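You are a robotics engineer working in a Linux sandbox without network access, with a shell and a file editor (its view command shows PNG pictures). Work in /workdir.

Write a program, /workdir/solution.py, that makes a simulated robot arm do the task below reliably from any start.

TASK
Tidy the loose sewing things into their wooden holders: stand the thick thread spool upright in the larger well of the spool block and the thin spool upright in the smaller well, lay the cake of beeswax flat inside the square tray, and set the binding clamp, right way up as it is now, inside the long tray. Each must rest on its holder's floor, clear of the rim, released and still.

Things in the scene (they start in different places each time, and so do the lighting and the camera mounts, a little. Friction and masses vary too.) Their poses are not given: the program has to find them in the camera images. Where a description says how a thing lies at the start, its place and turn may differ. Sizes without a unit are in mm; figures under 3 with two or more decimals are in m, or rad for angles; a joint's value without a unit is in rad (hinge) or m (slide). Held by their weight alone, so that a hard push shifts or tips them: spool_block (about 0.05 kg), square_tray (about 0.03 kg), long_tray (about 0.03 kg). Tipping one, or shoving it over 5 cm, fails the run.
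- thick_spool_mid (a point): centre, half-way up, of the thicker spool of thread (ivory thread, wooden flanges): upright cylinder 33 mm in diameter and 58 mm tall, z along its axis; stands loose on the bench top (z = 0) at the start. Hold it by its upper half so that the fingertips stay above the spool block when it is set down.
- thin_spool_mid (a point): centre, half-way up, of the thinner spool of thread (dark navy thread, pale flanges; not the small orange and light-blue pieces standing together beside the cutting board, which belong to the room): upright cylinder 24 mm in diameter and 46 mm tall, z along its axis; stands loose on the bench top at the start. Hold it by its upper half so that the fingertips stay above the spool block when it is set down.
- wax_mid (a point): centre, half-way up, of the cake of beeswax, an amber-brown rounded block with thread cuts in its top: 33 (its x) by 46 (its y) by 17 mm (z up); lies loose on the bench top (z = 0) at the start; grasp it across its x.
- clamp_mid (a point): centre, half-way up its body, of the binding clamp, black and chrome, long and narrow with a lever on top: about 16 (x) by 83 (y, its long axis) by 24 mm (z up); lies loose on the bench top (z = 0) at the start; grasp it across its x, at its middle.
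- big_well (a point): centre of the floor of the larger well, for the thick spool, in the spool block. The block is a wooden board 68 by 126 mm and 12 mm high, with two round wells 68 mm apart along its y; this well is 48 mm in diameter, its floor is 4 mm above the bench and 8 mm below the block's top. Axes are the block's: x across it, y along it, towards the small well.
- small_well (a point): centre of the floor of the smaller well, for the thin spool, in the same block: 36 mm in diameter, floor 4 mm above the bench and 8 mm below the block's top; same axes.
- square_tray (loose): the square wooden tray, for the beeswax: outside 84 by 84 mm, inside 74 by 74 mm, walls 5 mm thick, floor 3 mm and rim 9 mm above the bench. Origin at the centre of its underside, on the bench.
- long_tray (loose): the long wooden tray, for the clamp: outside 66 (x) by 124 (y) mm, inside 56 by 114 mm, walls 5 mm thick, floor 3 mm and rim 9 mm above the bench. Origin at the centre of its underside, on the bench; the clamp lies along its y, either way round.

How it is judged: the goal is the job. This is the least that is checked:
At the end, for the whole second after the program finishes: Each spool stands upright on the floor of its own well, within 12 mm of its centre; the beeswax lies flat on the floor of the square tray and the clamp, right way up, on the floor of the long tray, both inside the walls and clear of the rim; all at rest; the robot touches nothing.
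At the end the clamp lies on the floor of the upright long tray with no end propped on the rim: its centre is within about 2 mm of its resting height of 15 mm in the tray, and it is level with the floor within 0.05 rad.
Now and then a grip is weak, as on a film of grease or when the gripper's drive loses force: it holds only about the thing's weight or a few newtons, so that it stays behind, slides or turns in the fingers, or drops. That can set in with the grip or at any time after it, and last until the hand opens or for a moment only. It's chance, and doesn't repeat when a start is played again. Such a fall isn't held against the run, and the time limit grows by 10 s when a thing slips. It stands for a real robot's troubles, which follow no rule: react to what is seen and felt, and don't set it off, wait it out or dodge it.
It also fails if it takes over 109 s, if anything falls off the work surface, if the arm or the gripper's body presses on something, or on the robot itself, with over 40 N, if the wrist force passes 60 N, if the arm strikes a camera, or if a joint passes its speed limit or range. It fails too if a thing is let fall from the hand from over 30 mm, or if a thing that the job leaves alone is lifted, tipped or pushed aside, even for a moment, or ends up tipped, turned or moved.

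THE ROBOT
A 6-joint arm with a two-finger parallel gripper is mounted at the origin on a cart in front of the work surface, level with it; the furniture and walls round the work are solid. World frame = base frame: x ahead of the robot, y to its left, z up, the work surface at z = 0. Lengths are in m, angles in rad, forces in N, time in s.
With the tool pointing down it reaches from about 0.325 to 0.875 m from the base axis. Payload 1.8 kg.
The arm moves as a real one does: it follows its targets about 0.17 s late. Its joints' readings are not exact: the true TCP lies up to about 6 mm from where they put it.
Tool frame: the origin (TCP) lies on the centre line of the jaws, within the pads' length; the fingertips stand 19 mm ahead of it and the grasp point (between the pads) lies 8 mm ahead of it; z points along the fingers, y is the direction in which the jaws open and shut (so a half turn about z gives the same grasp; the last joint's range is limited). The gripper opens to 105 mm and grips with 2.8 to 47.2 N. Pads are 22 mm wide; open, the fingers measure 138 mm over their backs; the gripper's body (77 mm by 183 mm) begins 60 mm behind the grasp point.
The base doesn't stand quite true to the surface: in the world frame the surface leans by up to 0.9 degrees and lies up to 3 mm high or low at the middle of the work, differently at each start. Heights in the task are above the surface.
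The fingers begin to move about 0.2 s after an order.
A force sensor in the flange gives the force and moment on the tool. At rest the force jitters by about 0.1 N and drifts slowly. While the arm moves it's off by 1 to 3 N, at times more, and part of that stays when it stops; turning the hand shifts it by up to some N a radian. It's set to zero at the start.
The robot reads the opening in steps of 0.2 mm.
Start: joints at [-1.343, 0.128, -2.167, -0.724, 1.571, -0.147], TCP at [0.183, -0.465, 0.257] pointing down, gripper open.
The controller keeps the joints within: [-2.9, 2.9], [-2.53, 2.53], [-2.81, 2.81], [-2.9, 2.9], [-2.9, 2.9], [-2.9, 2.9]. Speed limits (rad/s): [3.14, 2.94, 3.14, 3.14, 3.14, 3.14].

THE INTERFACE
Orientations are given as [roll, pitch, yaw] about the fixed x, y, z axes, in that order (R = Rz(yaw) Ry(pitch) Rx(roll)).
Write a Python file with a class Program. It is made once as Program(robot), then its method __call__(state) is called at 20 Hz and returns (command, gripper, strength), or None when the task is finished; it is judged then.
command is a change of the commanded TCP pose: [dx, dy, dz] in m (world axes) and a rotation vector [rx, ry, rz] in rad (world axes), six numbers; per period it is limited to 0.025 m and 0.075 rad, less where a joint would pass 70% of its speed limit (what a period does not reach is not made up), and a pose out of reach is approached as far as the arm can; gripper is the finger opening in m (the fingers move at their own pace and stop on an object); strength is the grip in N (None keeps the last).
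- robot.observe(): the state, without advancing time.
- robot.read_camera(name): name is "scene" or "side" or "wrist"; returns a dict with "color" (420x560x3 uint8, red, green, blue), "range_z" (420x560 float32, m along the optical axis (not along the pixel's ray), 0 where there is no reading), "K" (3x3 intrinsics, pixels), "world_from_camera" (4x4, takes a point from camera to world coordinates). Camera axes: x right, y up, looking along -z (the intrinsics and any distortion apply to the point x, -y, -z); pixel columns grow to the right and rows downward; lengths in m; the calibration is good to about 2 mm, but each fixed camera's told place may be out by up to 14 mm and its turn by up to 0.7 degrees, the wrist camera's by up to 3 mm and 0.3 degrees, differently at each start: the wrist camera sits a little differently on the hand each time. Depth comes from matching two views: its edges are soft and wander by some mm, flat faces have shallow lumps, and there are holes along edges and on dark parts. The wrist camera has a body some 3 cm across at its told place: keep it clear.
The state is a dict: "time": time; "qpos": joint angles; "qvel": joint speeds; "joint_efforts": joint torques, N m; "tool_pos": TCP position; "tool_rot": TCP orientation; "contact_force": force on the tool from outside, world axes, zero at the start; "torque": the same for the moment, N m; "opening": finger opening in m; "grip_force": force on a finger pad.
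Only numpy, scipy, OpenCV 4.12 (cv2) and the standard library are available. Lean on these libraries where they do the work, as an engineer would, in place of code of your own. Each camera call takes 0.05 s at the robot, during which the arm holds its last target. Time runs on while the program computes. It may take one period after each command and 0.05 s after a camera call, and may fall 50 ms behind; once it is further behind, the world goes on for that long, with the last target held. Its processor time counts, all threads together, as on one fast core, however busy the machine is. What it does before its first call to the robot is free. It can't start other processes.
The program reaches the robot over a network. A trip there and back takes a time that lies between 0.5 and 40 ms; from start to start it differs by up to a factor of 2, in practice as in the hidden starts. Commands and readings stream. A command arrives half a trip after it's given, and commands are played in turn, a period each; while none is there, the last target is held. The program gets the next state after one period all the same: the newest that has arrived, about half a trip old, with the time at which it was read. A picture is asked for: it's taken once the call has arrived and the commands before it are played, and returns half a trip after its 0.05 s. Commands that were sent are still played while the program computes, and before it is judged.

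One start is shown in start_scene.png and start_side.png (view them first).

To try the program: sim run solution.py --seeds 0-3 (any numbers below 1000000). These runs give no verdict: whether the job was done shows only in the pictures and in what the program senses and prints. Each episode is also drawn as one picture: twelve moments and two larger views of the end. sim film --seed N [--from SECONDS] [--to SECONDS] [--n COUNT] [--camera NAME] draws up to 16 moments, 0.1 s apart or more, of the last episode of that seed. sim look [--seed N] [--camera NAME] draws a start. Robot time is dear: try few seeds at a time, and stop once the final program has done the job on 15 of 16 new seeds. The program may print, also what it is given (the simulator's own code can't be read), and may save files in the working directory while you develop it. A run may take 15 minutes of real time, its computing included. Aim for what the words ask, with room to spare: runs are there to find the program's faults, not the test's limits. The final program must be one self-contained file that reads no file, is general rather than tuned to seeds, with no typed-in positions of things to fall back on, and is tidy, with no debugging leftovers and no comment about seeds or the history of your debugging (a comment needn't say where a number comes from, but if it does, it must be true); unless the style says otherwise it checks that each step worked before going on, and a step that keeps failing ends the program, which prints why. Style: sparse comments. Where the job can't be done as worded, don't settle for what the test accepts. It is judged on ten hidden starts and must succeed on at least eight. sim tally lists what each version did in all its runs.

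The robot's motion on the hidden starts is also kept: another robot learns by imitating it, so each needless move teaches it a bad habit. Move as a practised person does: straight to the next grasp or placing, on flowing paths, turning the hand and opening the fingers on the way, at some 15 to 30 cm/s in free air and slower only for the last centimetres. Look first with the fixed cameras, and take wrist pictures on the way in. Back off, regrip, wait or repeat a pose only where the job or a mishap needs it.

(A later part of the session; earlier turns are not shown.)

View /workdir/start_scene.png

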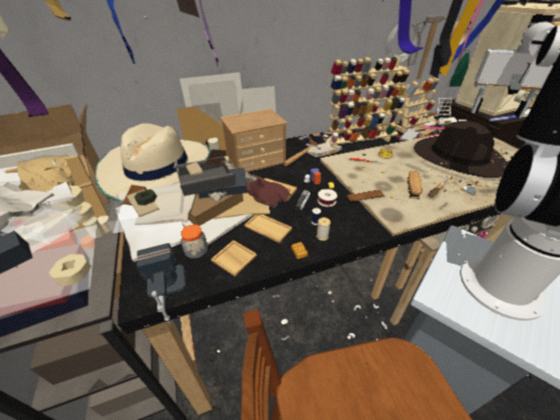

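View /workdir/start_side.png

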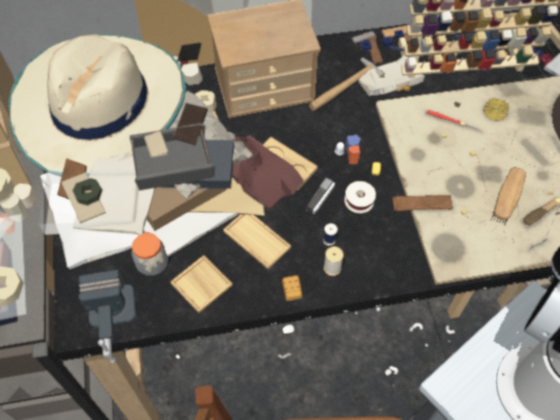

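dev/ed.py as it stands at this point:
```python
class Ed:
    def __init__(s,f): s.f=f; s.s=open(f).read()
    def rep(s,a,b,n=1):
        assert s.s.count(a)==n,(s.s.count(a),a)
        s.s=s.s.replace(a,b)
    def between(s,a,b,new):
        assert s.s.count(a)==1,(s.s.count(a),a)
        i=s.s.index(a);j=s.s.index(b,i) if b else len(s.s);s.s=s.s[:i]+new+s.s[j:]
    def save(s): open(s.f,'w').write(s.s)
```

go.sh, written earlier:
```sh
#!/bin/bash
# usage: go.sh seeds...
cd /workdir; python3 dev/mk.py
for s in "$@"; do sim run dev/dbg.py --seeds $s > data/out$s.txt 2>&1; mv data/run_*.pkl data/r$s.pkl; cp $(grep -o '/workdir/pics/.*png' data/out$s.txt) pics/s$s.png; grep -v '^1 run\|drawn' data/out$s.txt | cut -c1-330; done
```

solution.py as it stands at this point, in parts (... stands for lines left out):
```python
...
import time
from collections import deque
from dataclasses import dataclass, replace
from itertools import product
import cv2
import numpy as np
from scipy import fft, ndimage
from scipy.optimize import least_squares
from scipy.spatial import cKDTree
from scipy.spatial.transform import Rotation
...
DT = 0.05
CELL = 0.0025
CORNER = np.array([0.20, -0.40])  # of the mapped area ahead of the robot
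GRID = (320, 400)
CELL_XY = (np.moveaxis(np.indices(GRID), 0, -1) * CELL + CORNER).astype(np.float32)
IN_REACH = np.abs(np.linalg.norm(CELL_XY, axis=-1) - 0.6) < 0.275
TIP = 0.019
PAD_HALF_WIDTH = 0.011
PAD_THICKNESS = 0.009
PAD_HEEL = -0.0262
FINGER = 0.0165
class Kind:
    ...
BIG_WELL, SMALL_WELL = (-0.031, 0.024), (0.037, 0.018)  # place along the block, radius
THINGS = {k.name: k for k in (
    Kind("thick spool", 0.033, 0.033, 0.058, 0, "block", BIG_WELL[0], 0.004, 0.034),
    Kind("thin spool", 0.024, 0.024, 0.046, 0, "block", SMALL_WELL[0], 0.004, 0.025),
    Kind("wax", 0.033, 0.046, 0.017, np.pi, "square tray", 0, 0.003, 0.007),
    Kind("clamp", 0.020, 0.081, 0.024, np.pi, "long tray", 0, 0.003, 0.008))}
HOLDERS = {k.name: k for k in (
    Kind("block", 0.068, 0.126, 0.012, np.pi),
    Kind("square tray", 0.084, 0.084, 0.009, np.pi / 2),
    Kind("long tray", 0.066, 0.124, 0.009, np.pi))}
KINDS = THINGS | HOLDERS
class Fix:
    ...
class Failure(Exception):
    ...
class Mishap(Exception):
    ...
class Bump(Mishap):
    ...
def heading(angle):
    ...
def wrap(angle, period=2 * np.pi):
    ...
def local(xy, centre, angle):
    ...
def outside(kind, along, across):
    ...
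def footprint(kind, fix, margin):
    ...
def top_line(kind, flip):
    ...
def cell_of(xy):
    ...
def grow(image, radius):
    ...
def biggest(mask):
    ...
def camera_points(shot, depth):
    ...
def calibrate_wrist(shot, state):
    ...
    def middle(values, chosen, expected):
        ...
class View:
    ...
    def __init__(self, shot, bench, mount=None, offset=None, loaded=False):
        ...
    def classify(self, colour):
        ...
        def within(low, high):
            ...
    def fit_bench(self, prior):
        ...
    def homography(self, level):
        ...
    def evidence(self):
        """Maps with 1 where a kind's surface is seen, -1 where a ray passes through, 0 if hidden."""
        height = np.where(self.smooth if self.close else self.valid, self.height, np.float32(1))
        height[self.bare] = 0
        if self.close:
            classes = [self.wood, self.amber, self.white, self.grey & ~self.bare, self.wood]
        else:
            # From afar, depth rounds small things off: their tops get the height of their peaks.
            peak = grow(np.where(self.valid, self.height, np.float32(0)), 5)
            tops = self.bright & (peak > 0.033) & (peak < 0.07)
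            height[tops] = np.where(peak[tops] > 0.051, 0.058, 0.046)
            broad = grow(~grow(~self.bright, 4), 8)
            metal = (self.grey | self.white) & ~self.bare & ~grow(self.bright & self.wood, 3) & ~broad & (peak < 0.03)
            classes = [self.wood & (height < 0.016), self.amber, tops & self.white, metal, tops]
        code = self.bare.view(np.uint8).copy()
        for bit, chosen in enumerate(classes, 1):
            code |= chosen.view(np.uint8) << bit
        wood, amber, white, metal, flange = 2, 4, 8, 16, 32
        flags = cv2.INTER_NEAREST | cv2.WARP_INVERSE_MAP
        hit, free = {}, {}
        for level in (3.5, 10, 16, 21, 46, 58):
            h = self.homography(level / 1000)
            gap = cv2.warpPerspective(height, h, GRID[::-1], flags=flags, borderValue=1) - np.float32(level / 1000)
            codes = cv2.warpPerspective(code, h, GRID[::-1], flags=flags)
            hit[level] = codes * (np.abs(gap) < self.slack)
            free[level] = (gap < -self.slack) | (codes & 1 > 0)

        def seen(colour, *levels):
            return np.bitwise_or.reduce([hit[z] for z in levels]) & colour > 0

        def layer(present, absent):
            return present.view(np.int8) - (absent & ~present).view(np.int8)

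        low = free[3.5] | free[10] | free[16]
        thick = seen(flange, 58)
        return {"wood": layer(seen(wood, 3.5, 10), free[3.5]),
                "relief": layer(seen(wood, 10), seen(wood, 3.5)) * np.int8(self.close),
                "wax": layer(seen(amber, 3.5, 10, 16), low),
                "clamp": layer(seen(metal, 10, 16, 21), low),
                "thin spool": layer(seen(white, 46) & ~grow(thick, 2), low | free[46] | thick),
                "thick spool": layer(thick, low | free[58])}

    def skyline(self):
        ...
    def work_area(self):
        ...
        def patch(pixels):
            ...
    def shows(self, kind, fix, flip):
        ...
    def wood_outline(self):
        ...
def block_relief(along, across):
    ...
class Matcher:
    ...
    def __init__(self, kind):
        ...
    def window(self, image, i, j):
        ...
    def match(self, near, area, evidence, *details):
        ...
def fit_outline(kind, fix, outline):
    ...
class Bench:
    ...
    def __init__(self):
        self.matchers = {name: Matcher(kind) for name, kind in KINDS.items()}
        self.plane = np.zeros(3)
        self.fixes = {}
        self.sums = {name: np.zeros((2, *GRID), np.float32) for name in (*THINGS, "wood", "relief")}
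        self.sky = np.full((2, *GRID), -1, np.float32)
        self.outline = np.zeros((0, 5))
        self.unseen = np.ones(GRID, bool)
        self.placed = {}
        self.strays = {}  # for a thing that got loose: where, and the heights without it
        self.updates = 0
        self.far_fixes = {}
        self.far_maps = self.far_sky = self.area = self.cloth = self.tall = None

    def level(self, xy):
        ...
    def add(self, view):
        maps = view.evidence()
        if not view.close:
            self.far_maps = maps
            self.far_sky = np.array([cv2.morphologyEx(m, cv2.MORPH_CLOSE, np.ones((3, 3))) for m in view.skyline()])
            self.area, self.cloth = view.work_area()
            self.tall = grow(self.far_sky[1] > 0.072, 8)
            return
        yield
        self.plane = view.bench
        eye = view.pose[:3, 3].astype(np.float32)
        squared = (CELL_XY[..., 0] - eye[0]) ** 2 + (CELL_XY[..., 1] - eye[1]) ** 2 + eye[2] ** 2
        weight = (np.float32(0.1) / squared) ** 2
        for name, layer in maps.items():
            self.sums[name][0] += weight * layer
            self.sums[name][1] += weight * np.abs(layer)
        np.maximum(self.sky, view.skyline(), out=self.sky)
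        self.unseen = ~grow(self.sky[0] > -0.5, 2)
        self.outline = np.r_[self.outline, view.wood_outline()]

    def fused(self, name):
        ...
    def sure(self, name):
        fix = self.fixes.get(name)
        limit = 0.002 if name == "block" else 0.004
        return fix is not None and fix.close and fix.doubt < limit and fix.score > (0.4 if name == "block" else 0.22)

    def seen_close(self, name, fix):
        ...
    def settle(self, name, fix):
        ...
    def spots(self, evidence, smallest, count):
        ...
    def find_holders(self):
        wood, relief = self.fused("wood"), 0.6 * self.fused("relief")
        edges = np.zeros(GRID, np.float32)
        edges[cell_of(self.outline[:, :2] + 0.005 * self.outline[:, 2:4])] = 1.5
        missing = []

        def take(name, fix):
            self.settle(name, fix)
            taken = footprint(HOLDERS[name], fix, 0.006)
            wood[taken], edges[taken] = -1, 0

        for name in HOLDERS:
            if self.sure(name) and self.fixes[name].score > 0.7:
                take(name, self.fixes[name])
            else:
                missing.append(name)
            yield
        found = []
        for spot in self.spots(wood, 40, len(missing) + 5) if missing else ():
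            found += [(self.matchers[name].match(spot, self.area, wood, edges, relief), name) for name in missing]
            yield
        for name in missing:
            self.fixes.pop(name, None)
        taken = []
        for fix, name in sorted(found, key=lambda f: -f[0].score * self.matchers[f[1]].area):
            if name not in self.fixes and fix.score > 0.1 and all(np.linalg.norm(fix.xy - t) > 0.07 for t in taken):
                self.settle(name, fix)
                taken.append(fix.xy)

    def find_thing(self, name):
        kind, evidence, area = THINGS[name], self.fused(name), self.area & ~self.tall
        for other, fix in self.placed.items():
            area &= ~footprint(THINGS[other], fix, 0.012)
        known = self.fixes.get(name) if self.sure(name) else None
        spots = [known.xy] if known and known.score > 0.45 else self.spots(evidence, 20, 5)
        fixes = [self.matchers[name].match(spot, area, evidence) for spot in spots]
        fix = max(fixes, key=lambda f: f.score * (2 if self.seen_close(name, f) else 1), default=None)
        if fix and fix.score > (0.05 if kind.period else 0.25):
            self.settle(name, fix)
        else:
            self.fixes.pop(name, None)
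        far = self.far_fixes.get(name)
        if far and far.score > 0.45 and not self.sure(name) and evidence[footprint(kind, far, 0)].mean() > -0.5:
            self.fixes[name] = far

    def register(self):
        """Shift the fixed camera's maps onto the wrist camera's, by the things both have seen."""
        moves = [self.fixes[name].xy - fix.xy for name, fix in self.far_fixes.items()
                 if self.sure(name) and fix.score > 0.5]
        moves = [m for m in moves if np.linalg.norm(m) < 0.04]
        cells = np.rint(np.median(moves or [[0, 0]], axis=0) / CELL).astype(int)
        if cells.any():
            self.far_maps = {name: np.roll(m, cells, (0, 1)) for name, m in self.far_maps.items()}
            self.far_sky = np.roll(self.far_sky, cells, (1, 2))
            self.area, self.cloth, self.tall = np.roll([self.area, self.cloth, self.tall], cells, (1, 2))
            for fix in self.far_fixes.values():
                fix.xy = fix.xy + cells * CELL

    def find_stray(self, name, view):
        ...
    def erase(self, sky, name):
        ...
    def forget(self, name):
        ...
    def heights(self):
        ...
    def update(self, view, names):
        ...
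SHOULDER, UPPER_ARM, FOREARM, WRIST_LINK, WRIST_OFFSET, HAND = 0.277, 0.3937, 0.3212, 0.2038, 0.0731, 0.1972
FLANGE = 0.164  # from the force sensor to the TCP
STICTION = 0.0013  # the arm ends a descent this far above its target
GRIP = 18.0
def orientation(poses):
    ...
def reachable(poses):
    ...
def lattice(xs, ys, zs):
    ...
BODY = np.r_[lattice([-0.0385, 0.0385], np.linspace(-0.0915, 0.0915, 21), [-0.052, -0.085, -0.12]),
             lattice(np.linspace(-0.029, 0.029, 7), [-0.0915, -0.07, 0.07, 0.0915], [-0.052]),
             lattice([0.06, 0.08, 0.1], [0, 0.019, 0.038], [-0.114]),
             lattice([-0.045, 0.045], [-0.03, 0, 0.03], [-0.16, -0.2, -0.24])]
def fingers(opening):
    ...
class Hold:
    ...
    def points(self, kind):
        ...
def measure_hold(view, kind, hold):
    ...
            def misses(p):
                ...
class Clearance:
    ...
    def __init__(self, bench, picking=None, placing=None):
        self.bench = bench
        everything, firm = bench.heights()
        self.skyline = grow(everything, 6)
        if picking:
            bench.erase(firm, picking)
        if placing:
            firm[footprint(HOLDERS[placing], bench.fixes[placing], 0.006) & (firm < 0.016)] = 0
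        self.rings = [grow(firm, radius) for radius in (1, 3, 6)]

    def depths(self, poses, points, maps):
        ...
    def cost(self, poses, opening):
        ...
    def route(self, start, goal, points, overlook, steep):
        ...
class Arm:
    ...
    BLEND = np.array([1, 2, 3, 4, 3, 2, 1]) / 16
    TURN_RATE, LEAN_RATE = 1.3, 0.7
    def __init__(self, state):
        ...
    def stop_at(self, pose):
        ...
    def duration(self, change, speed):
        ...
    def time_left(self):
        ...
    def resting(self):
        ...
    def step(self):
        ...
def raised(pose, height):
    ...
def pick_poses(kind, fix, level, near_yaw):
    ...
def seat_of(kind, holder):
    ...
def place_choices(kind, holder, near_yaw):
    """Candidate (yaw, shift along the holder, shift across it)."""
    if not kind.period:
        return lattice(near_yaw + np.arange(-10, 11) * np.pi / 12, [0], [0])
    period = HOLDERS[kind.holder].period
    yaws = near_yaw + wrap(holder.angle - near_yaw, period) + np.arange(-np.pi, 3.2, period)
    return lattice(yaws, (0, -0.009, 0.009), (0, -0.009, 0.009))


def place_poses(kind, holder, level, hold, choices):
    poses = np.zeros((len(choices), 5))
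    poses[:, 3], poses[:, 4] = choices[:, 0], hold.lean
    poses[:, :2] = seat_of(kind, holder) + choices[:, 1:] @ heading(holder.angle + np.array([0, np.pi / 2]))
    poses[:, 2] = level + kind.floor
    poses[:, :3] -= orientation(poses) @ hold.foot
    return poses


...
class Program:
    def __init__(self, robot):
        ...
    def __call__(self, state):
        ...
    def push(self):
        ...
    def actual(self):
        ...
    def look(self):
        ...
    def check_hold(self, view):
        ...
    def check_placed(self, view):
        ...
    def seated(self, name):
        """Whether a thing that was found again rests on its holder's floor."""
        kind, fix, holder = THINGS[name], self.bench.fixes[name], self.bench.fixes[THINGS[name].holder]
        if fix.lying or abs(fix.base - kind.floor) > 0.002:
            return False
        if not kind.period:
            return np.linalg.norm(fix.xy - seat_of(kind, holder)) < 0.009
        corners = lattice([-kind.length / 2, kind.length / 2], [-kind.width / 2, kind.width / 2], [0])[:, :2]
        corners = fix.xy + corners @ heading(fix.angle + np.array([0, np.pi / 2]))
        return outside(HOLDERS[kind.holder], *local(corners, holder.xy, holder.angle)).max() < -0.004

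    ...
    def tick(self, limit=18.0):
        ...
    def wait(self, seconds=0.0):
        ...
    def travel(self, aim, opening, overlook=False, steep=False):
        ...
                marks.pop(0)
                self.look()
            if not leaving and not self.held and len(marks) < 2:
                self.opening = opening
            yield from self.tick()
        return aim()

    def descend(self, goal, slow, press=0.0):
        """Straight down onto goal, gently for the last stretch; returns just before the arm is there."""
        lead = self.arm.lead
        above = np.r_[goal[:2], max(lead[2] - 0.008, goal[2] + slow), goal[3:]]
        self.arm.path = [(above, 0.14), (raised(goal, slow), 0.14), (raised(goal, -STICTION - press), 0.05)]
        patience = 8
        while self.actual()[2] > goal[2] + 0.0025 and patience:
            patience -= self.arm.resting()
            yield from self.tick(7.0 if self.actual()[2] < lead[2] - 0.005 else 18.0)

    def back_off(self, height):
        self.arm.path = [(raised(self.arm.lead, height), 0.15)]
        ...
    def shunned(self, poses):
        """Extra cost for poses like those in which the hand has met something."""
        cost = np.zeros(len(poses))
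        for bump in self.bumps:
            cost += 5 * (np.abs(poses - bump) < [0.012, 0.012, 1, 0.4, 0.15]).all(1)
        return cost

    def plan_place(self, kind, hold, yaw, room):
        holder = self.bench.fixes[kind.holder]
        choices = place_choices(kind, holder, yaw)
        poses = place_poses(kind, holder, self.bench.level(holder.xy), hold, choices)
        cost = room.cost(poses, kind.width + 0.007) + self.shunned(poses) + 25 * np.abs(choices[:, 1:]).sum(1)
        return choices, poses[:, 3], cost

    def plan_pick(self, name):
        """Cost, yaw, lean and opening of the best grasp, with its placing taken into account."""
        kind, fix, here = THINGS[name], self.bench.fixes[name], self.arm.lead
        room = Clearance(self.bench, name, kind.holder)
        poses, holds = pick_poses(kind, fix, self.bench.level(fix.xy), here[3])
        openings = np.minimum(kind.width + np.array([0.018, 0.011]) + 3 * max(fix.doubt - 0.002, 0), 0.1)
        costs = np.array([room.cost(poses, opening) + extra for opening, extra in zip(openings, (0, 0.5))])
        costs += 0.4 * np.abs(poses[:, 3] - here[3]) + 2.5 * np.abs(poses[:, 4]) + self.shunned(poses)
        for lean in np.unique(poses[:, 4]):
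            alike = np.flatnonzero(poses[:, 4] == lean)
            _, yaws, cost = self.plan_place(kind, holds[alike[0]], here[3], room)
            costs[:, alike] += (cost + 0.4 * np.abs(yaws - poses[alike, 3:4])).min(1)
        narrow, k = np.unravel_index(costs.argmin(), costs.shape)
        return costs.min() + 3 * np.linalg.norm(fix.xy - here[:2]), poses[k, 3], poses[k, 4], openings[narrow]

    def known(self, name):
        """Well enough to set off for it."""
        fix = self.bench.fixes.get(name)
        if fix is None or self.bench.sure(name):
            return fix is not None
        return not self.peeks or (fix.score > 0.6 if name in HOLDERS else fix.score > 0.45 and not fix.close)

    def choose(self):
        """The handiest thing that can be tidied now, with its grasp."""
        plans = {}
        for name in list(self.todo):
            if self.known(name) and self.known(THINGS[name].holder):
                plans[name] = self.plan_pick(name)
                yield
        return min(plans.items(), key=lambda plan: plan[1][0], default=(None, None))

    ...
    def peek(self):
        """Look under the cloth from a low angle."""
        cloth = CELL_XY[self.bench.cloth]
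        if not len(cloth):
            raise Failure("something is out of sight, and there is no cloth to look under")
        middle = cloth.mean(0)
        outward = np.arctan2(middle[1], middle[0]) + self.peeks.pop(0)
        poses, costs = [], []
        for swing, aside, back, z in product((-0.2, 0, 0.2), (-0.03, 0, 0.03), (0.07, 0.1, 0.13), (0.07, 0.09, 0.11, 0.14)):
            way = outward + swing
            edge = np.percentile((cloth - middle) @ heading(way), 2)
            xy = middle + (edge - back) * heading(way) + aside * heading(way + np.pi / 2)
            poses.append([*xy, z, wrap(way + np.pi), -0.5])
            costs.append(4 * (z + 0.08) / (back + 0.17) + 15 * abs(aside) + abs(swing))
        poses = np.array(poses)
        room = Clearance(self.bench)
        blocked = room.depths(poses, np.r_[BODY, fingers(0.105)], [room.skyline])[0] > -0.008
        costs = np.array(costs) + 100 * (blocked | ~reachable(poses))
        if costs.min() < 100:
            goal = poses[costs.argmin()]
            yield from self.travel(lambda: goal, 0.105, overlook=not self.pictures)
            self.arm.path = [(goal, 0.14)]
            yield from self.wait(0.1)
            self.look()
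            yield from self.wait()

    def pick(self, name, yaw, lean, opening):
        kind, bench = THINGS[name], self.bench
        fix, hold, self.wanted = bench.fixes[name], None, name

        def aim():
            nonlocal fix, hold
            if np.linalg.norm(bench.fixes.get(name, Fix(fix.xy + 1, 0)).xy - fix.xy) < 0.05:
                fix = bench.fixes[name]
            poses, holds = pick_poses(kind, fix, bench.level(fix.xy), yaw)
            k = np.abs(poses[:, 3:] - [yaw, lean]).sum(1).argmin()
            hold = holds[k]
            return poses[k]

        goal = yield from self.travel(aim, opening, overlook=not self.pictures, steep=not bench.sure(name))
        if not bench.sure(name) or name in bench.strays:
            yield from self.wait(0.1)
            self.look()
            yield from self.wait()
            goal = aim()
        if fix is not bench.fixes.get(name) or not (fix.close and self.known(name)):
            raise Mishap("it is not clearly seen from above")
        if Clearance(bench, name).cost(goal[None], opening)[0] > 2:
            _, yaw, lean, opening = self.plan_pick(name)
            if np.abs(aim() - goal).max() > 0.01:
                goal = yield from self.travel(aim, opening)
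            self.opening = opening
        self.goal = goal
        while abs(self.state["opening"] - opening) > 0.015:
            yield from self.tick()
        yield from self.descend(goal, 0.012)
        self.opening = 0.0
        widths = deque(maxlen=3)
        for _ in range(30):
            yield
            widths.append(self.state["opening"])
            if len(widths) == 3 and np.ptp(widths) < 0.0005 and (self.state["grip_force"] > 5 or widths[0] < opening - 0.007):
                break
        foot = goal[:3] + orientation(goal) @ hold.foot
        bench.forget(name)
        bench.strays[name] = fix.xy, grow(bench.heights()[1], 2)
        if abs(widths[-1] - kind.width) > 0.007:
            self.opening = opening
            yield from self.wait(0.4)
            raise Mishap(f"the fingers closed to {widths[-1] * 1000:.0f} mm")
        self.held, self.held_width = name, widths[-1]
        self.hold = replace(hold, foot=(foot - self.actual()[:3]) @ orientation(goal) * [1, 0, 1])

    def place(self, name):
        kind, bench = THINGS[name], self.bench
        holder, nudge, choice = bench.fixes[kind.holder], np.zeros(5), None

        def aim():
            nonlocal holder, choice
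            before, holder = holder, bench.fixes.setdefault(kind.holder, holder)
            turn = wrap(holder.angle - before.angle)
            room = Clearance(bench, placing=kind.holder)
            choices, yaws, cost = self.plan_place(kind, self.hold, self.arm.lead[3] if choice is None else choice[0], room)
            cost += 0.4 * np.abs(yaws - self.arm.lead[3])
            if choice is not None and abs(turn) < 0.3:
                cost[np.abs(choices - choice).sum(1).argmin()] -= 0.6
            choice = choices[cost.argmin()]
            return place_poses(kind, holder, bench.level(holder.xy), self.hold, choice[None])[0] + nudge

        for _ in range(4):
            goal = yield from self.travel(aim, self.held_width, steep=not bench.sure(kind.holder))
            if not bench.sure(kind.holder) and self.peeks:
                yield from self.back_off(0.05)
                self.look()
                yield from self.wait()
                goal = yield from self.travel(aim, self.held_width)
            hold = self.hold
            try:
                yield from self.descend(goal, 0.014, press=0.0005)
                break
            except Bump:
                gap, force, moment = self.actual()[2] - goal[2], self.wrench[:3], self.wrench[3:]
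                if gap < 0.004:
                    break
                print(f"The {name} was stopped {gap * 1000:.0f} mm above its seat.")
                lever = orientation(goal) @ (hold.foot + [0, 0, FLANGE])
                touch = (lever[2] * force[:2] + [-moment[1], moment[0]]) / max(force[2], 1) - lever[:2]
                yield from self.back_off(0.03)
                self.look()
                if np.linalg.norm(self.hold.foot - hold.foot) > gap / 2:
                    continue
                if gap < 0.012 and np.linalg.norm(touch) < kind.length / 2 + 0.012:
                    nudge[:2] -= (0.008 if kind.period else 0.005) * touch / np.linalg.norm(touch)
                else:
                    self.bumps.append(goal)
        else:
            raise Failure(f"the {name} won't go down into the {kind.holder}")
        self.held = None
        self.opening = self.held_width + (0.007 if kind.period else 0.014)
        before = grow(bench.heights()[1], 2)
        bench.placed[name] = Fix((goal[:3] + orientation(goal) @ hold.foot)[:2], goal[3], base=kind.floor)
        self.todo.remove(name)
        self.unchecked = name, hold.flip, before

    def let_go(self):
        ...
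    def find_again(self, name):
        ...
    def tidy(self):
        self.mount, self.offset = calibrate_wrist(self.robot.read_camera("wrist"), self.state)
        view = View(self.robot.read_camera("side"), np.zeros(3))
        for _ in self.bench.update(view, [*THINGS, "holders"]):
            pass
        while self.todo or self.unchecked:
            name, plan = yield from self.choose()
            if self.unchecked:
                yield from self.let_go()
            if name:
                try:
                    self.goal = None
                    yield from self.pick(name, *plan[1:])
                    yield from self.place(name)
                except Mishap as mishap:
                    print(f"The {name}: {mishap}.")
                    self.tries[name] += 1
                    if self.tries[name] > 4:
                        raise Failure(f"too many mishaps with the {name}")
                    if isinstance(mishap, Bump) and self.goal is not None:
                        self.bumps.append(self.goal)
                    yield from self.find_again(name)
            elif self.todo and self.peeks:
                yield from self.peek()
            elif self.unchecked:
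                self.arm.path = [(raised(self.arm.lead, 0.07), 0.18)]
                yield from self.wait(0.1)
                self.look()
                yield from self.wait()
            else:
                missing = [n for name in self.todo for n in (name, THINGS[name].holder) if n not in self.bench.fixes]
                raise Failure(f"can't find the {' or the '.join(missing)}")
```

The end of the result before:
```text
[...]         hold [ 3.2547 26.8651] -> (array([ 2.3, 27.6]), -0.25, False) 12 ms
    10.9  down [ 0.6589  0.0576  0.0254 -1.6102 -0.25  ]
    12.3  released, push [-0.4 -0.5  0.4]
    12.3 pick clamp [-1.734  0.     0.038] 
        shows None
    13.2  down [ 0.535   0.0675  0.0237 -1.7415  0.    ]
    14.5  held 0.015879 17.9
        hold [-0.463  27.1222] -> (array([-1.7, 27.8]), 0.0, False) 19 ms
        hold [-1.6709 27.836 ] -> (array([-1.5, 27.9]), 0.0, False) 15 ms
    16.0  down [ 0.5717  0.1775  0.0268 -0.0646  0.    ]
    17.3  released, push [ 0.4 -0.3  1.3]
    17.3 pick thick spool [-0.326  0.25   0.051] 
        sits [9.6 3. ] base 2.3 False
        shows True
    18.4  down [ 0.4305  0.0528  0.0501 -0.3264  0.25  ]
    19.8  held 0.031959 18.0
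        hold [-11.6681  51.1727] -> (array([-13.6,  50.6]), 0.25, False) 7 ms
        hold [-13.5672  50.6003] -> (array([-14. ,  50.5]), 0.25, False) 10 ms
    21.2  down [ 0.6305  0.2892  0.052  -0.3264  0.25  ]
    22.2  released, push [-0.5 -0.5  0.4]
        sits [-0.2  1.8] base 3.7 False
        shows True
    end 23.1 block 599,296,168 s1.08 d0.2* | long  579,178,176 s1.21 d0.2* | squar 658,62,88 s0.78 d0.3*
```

```bash
cd /workdir/dev; python3 - <<'E'
from ed import Ed
e=Ed('../solution.py')
e.rep('layer(seen(wood, 3.5, 10), free[3.5])','layer(seen(wood, 3.5, 10), free[3.5] | seen(white, 10))')
e.rep('''            self.tall = grow(self.far_sky[1] > 0.072, 8)
''','''            self.tall = grow(self.far_sky[1] > 0.072, 8)
            sheets = ndimage.binary_propagation(self.cloth, mask=self.cloth | (np.abs(self.far_sky[0] - 0.042) < 0.03))
            self.cover = grow(sheets & grow(self.cloth, 24), 4)
''')
e.rep("self.area = self.cloth = self.tall = None","self.area = self.cloth = self.cover = self.tall = None")
e.rep("self.area, self.cloth, self.tall = np.roll([self.area, self.cloth, self.tall], cells, (1, 2))","masks = [self.area, self.cloth, self.cover, self.tall]\n            self.area, self.cloth, self.cover, self.tall = np.roll(masks, cells, (1, 2))")
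e.rep('''fix.score > (0.4 if name == "block" else 0.22)
''','''fix.score > 0.22

    def credible(self, fix, enough):
        """A poor match counts only where something covers the place."""
        return fix.score > (0.05 if self.cover[cell_of(fix.xy)] else enough)
''')
e.rep("if name not in self.fixes and fix.score > 0.1 and all(","if name not in self.fixes and self.credible(fix, 0.45) and all(")
e.rep('''        fix = max(fixes, key=lambda f: f.score * (2 if self.seen_close(name, f) else 1), default=None)
        if fix and fix.score > (0.05 if kind.period else 0.25):
            self.settle(name, fix)
''','''        fixes = [fix for fix in fixes if self.credible(fix, 0.22) and (kind.period or fix.score > 0.22)]
        if fixes:
            self.settle(name, max(fixes, key=lambda f: f.score * (2 if self.seen_close(name, f) else 1)))
''')
e.rep("if self.sure(name) and self.fixes[name].score > 0.7:","used = any(THINGS[thing].holder == name for thing in self.placed)\n            if used or self.sure(name) and self.fixes[name].score > 0.7:")
e.between("        return not self.peeks or (fix.score","    def choose",'''        if not self.peeks:
            return True
        if name in THINGS:
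            return fix.score > 0.45 and not fix.close
        # From afar the block and the long tray look alike, so both have to be in sight.
        alike = [name] if name == "square tray" else ["block", "long tray"]
        return fix.score > 0.65 and all(self.bench.sure(n) or self.bench.fixes.get(n, Fix(0, 0)).score > 0.65 for n in alike)

''')
e.rep("if fix.lying or abs(fix.base - kind.floor) > 0.002:","if fix.lying or fix.base > kind.floor + 0.002:")
e.rep('"""Candidate (yaw, shift along the holder, shift across it)."""','"""Candidate (yaw, shift along the thing, shift across it)."""')
e.rep("(0, -0.009, 0.009), (0, -0.009, 0.009))","(0, -0.006, 0.006), (0, -0.006, 0.006, -0.012, 0.012))")
e.rep("seat_of(kind, holder) + choices[:, 1:] @ heading(holder.angle + np.array([0, np.pi / 2]))","seat_of(kind, holder) + (choices[:, 1] * heading(choices[:, 0]) + choices[:, 2] * heading(choices[:, 0] + np.pi / 2)).T")
e.between("    def descend(self","        patience = 8",'''    def descend(self, goal, slow, press=0.0):
        """Straight down onto goal, gently for the last stretch; returns just before the arm is there."""
        lead, room = self.arm.lead, Clearance(self.bench)
        slow = min(max(slow, room.depths(goal[None], BODY, room.rings[1:2]).item() + 0.02), lead[2] - goal[2])
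        above = np.r_[goal[:2], max(lead[2] - 0.008, goal[2] + slow), goal[3:]]
        self.arm.path = [(above, 0.14), (raised(goal, slow), 0.14), (raised(goal, -STICTION - press), 0.045)]
''')
e.rep("        self.arm.path = [(above, 0.14)","        self.arm.path = [(above, 0.14)")
e.between("            goal = yield from self.travel(aim, self.held_width, steep","            hold = self.hold\n",'''            goal = yield from self.travel(aim, self.held_width, steep=not bench.sure(kind.holder))
            if not bench.sure(kind.holder):
                while self.peeks and not bench.sure(kind.holder):
                    yield from self.peek()
                if kind.holder not in bench.fixes:
                    raise Failure(f"can't find the {kind.holder}")
                goal = yield from self.travel(aim, self.held_width)
''')
e.rep('''            before, holder = holder, bench.fixes.setdefault(kind.holder, holder)
            turn = wrap(holder.angle - before.angle)
            room = Clearance(bench, placing=kind.holder)
            choices, yaws, cost = self.plan_place(kind, self.hold,''','''            if self.known(kind.holder):
                holder = bench.fixes[kind.holder]
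            room = Clearance(bench, placing=(kind.holder, holder))
            choices, yaws, cost = self.plan_place(kind, holder, self.hold,''')
e.rep("if choice is not None and abs(turn) < 0.3:","if choice is not None:")
e.rep('''    def plan_place(self, kind, hold, yaw, room):
        holder = self.bench.fixes[kind.holder]
''','''    def plan_place(self, kind, holder, hold, yaw, room):
''')
e.rep("footprint(HOLDERS[placing], bench.fixes[placing], 0.006)","footprint(HOLDERS[placing[0]], placing[1], 0.006)")
e.rep("        room = Clearance(self.bench, name, kind.holder)\n","        holder = self.bench.fixes.get(kind.holder)\n        if holder is None:\n            raise Mishap(f\"the {kind.holder} is no longer seen\")\n        room = Clearance(self.bench, name, (kind.holder, holder))\n")
e.rep("self.plan_place(kind, holds[alike[0]]","self.plan_place(kind, holder, holds[alike[0]]")
e.rep("holder, nudge, choice = bench.fixes[kind.holder], np.zeros(5), None","holder, nudge, choice = bench.fixes.get(kind.holder, planned), np.zeros(5), None")
e.rep("def place(self, name):","def place(self, name, planned):")
e.rep("                    self.goal = None\n","                    self.goal, holder = None, self.bench.fixes[THINGS[name].holder]\n")
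e.rep("yield from self.place(name)","yield from self.place(name, holder)")
e.rep("blocked = room.depths(poses, np.r_[BODY, fingers(0.105)],","load = self.hold.points(THINGS[self.held]) if self.held else fingers(0.105)\n        blocked = room.depths(poses, np.r_[BODY, load],")
e.rep('        fix, hold, self.wanted = bench.fixes[name], None, name\n','        fix, hold, self.wanted = bench.fixes[name], None, name\n')
e.save()
E
./go.sh 33 24 28 0 1 2 | grep -v ' hold \|shows True\| held\|released'
```

```text
seed 33: ran (31.26 s, 0.12 s of it while the program computed)
  peaks (forces smoothed over 0.04 s; joint_speed as a share of its limit): {'wrist_N': 6.05, 'joint_speed': 0.48}
  printed:
    0.3 pick wax [-2.512  0.     0.051] block 533,314,171 s0.98 d2.2 | clamp 462,50,10 s0.69 d1.2 | squar 530,152,0 s0.96 d1.0 | thick 435,170,0 s0.94 d0.2 | thin  410,112,0 s0.73 d0.6 | wax 580,-55,36 s0.55 d0.9
    3.8  down [ 0.5906 -0.06    0.0215 -2.4312  0.    ]
    6.6  down [ 0.5376  0.1583  0.0258 -1.5447  0.    ]
    7.6 peek block 543,314,171 s0.98 d2.2 | clamp 470,45,5 s0.64 d0.9* | squar 538,156,1 s0.92 d0.7* | thick 445,170,0 s0.94 d0.2 | thin  420,112,0 s0.73 d0.6
        sits [-1.9  4.5] base 1.9 False
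       at [ 0.652  -0.0852  0.09   -1.5987 -0.5   ] [-0.38  0.78 -1.72 -0.74  2.04  1.18]
    10.2 pick thin spool [-1.599  0.     0.042] 
    11.4  down [ 0.42    0.1077  0.0417 -1.5987  0.    ]
    15.4  down [ 0.6469  0.0845  0.0415 -2.1223  0.    ]
    16.7 pick clamp [ 0.087 -0.25   0.031] 
        sits [-2.7  0.2] base 3.9 False
    18.8  down [ 0.4739  0.0428  0.0245  0.0873 -0.25  ]
    21.5  down [ 0.5454  0.314   0.0263 -0.1218 -0.25  ]
    22.6 pick thick spool [0.14  0.25  0.051] 
        sits [-4.2 -0.3] base 2.4 False
    24.7  down [0.443  0.1668 0.0495 0.14   0.25  ]
    27.3  down [0.7147 0.0876 0.0492 1.1872 0.25  ]
        sits [-1.2  3.7] base 4.0 False
    end 29.9 block 684,87,182 s0.57 d0.6* | long  542,314,172 s1.22 d0.2* | squar 540,151,1 s0.92 d0.1*
seed 24: ran (59.85 s, 0.22 s of it while the program computed)
  peaks (forces smoothed over 0.04 s; joint_speed as a share of its limit): {'wrist_N': 28.1, 'joint_speed': 0.62}
  printed:
    0.4 pick thin spool [-1.196  0.     0.042] block 707,-30,180 s1.00 d1.1 | clamp 608,51,76 s0.17 d2.5 | long  545,285,5 s0.92 d1.0 | squar 542,172,84 s0.99 d1.5 | thick 450,88,0 s0.76 d0.3 | thin  433,160,0 s0.81 d0.5 | wax 523,73,70 s0.89 d1.9
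    3.6  down [ 0.425   0.169   0.0424 -1.196   0.    ]
    6.3  down [ 0.5006  0.2948  0.0512 -1.196   0.    ]
    7.4 pick thick spool [-1.196  0.     0.051] 
        sits [1. 2.] base 3.5 False
    8.4  down [ 0.4451  0.0975  0.0496 -1.196   0.    ]
    10.8  down [ 0.5682  0.2992  0.0566 -1.196   0.    ]
    11.9 pick wax [-1.887  0.     0.051] 
        sits [-1.   2.3] base 3.6 False
    13.1  down [ 0.5144  0.085   0.023  -1.8969  0.    ]
    15.2  down [ 0.5346  0.1805  0.0283 -1.6903  0.    ]
    16.2 peek block 537,298,184 s1.45 d0.2* | long  700,-20,-0 s0.99 d0.7 | squar 535,182,83 s1.52 d0.1*
        sits [-3.9 -0.2] base 1.9 False
       at [ 0.6459 -0.086   0.09   -1.6    -0.5   ] [-0.38  0.77 -1.74 -0.74  2.04  1.17]
    18.5 peek block 537,298,184 s1.45 d0.2* | long  702,-20,-1 s1.31 d0.4* | squar 535,182,83 s1.52 d0.1*
       at [ 0.4835  0.0136  0.07   -2.7    -0.5   ] [-0.26  1.11 -2.51 -2.45  1.88  2.51]
    20.3 peek block 537,298,184 s1.45 d0.2* | clamp 622,111,113 s0.17 d1.9 | long  701,-20,-1 s1.31 d0.3* | squar 535,182,83 s1.52 d0.1*
       at [ 0.4967  0.2123  0.07    2.4832 -0.5   ] [ 0.42  0.92 -2.27 -1.87  1.13 -2.12]
    25.2 pick clamp [1.927 0.25  0.038] 
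    26.9  down [0.6239 0.109  0.0262 1.9246 0.25  ]
    The clamp: the hand met something.
    30.9 pick clamp [-1.217  0.25   0.038] 
    34.0  down [ 0.6216  0.115   0.0261 -1.217   0.25  ]
    The clamp: the hand met something.
    38.7 pick clamp [1.925 0.25  0.038] 
    41.8  down [0.6239 0.109  0.0263 1.9246 0.25  ]
    The clamp: the hand met something.
    45.9 pick clamp [-1.217  0.25   0.038] 
    48.9  down [ 0.6216  0.115   0.026  -1.217   0.25  ]
    The clamp: the hand met something.
    53.6 pick clamp [1.925 0.25  0.038] 
    56.8  down [0.6239 0.109  0.0263 1.9246 0.25  ]
    The clamp: the hand met something.
    Stopped: too many mishaps with the clamp
    end 58.5 block 536,297,184 s1.45 d0.2* | clamp 623,112,110 s0.21 d1.8 | long  700,-20,-1 s1.31 d0.2* | squar 534,182,83 s1.52 d0.1*
seed 28: ran (33.96 s, 0.1 s of it while the program computed)
  peaks (forces smoothed over 0.04 s; joint_speed as a share of its limit): {'wrist_N': 4.37, 'joint_speed': 0.61}
  printed:
    0.4 pick thick spool [-1.196  0.     0.051] block 534,304,185 s0.98 d1.7 | clamp 408,217,105 s0.73 d0.9 | long  524,161,159 s0.92 d2.2 | squar 683,-36,10 s0.98 d1.4 | thick 418,17,0 s0.75 d0.7 | thin  473,70,0 s0.82 d0.0
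    3.1  down [ 0.4201  0.01    0.0522 -1.196   0.    ]
    5.4  down [ 0.5543  0.1454  0.0571 -1.196   0.    ]
    6.4 pick thin spool [-1.196  0.     0.042] 
        sits [-1.8  1.9] base 3.7 False
    7.8  down [ 0.4749  0.0642  0.0433 -1.196   0.    ]
    10.0  down [ 0.4902  0.1717  0.0477 -1.196   0.    ]
    11.0 pick clamp [-1.309  0.     0.038] 
        sits [-0.5  1.3] base 3.7 False
    12.7  down [ 0.4098  0.2079  0.0261 -1.2217  0.    ]
    15.2  down [0.5344 0.2996 0.0365 0.1005 0.    ]
    16.2 peek block 524,159,158 s1.13 d0.2* | long  533,299,6 s1.21 d0.4* | squar 685,-46,9 s0.95 d1.9
        sits [ 1.  -2.9] base 2.3 False
       at [ 0.6459 -0.0904  0.09   -1.6038 -0.5   ] [-0.39  0.77 -1.73 -0.74  2.04  1.17]
    18.9 peek block 524,158,158 s1.13 d0.2* | long  533,299,6 s1.21 d0.2* | squar 684,-38,8 s1.44 d0.3*
       at [ 0.4874  0.0134  0.07   -2.7038 -0.5   ] [-0.25  1.11 -2.5  -2.44  1.88  2.52]
    20.6 peek block 524,158,158 s1.13 d0.2* | long  533,300,6 s1.21 d0.2* | squar 684,-38,8 s1.44 d0.2* | wax 626,108,55 s0.15 d2.1
       at [ 0.4764  0.1828  0.07    2.6906 -0.5   ] [ 0.36  1.02 -2.38 -2.19  1.22 -2.4 ]
    25.7 pick wax [0.98  0.25  0.044] 
    27.9  down [0.6241 0.1054 0.0265 0.9804 0.25  ]
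    30.6  down [ 0.6811 -0.0385  0.0304  0.1412  0.25  ]
        sits [ 3.1 -1.1] base 1.9 False
    end 32.6 block 524,159,159 s1.13 d0.1* | long  533,299,6 s1.21 d0.2* | squar 684,-38,8 s1.44 d0.2*
seed 0: ran (28.34 s, 0.12 s of it while the program computed)
  peaks (forces smoothed over 0.04 s; joint_speed as a share of its limit): {'wrist_N': 5.07, 'joint_speed': 0.52}
  printed:
    0.4 pick thick spool [-1.458  0.     0.051] block 524,315,170 s0.99 d1.3 | clamp 413,115,70 s0.70 d0.9 | long  682,-3,0 s0.86 d2.4 | squar 579,204,5 s0.91 d1.7 | thick 450,87,0 s0.86 d0.0 | thin  488,135,0 s0.83 d0.4 | wax 582,84,136 s0.66 d1.9
    3.4  down [ 0.4579  0.0814  0.0517 -1.4578  0.    ]
    The thick spool: it slipped from the fingers.
    6.2 pick thin spool [-1.458  0.     0.042] 
    6.5  down [ 0.495   0.1277  0.0428 -1.4578  0.    ]
    9.4  down [ 0.6524 -0.0073  0.0443 -1.4578  0.    ]
    10.4 pick thick spool [-1.458  0.     0.051] 
        sits [-0.   1.6] base 4.0 False
    12.2  down [ 0.4564  0.0797  0.0521 -1.4578  0.    ]
    15.0  down [ 0.7216 -0.0081  0.0528 -0.1488  0.    ]
    16.0 pick clamp [1.053 0.    0.038] 
        sits [-1.8  0.8] base 4.2 False
    17.6  down [0.42   0.1125 0.0271 1.0609 0.    ]
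    20.1  down [ 0.5281  0.3115  0.0316 -0.1467  0.    ]
    21.1 pick wax [-0.829  0.25   0.051] 
        sits [-1.7 -0.3] base 2.4 False
    22.4  down [ 0.5877  0.0774  0.0238 -0.8257  0.25  ]
    25.0  down [0.58   0.2092 0.0291 0.0703 0.25  ]
        sits [-3.9 14.2] base 2.0 False
    end 27.0 block 689,-7,178 s1.47 d0.1* | long  531,310,171 s1.01 d0.2* | squar 587,198,4 s0.92 d0.2*
seed 1: ran (27.27 s, 0.09 s of it while the program computed)
  peaks (forces smoothed over 0.04 s; joint_speed as a share of its limit): {'wrist_N': 5.1, 'joint_speed': 0.55}
  printed:
    0.4 pick thin spool [-1.196  0.     0.042] block 535,306,180 s0.99 d1.9 | clamp 430,23,90 s0.87 d1.0 | long  528,173,7 s0.81 d2.1 | squar 642,-55,85 s0.95 d1.0 | thick 620,115,0 s0.63 d0.5 | thin  498,92,0 s0.80 d0.0 | wax 403,129,175 s0.89 d1.7
    3.5  down [ 0.5025  0.0975  0.0414 -1.196   0.    ]
    5.6  down [ 0.4954  0.1748  0.0454 -1.196   0.    ]
    6.7 pick wax [-0.039  0.     0.051] 
        sits [-1.   1.2] base 3.8 False
    7.9  down [ 0.4075  0.1325  0.0247 -0.0234  0.    ]
    The wax: it slipped from the fingers.
    10.6 pick wax [-0.044  0.     0.051] 
    11.7  down [ 0.4066  0.1276  0.0251 -0.085   0.    ]
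    14.7  down [ 0.6497 -0.0485  0.0246 -0.0275  0.0431]
    15.8 pick thick spool [0.496 0.    0.053] 
        sits [ 3.2 -1.5] base 1.9 False
    16.7  down [0.627  0.119  0.0487 0.4961 0.    ]
    18.9  down [0.5648 0.187  0.0548 0.4961 0.    ]
    20.0 pick clamp [1.571 0.    0.038] 
        sits [-1.2 -0.3] base 3.8 False
    21.1  down [0.435  0.0323 0.0256 1.5708 0.    ]
    24.0  down [0.537  0.3145 0.0268 0.0152 0.    ]
        sits [ 1.3 -1.7] base 2.5 False
    end 26.0 block 531,181,188 s1.10 d0.1* | long  539,314,1 s1.08 d0.2* | squar 649,-49,-1 s1.47 d0.3*
seed 2: ran (23.2 s, 0.12 s of it while the program computed)
  peaks (forces smoothed over 0.04 s; joint_speed as a share of its limit): {'wrist_N': 4.42, 'joint_speed': 0.48}
  printed:
    0.4 pick thick spool [-1.196  0.     0.051] block 596,300,185 s0.96 d1.5 | clamp 486,79,150 s0.58 d1.8 | long  653,-50,175 s0.91 d1.0 | squar 545,168,83 s0.98 d1.8 | thick 442,40,0 s0.84 d1.1 | thin  648,157,0 s0.94 d1.8 | wax 453,222,138 s0.86 d1.7
    3.2  down [ 0.4245  0.0247  0.048  -1.196   0.    ]
    6.7  down [ 0.6085  0.291   0.0538 -0.6724  0.    ]
    7.8 pick wax [-0.718  0.     0.051] 
        sits [-1.8  3.9] base 3.9 False
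    8.9  down [ 0.435   0.2075  0.0226 -0.7186  0.    ]
    10.9  down [ 0.529   0.1545  0.0255 -0.1255  0.    ]
    11.9 pick clamp [-0.611  0.     0.038] 
        sits [-1.  -3.1] base 1.8 False
    12.7  down [ 0.4649  0.0675  0.0224 -0.6109  0.    ]
    15.0  down [ 0.6338 -0.0629  0.024  -0.0837  0.    ]
    16.3 pick thin spool [0.44  0.25  0.042] 
        sits [-5.  -1.4] base 0 False
        shows None
    17.4  down [0.6284 0.1417 0.0389 0.4399 0.25  ]
    20.0  down [0.5343 0.2817 0.0447 0.4399 0.25  ]
        sits [1.3 2.1] base 4.0 False
    end 21.9 block 576,288,186 s1.14 d0.3* | long  632,-63,175 s1.01 d0.2* | squar 526,155,83 s1.15 d0.2*
```

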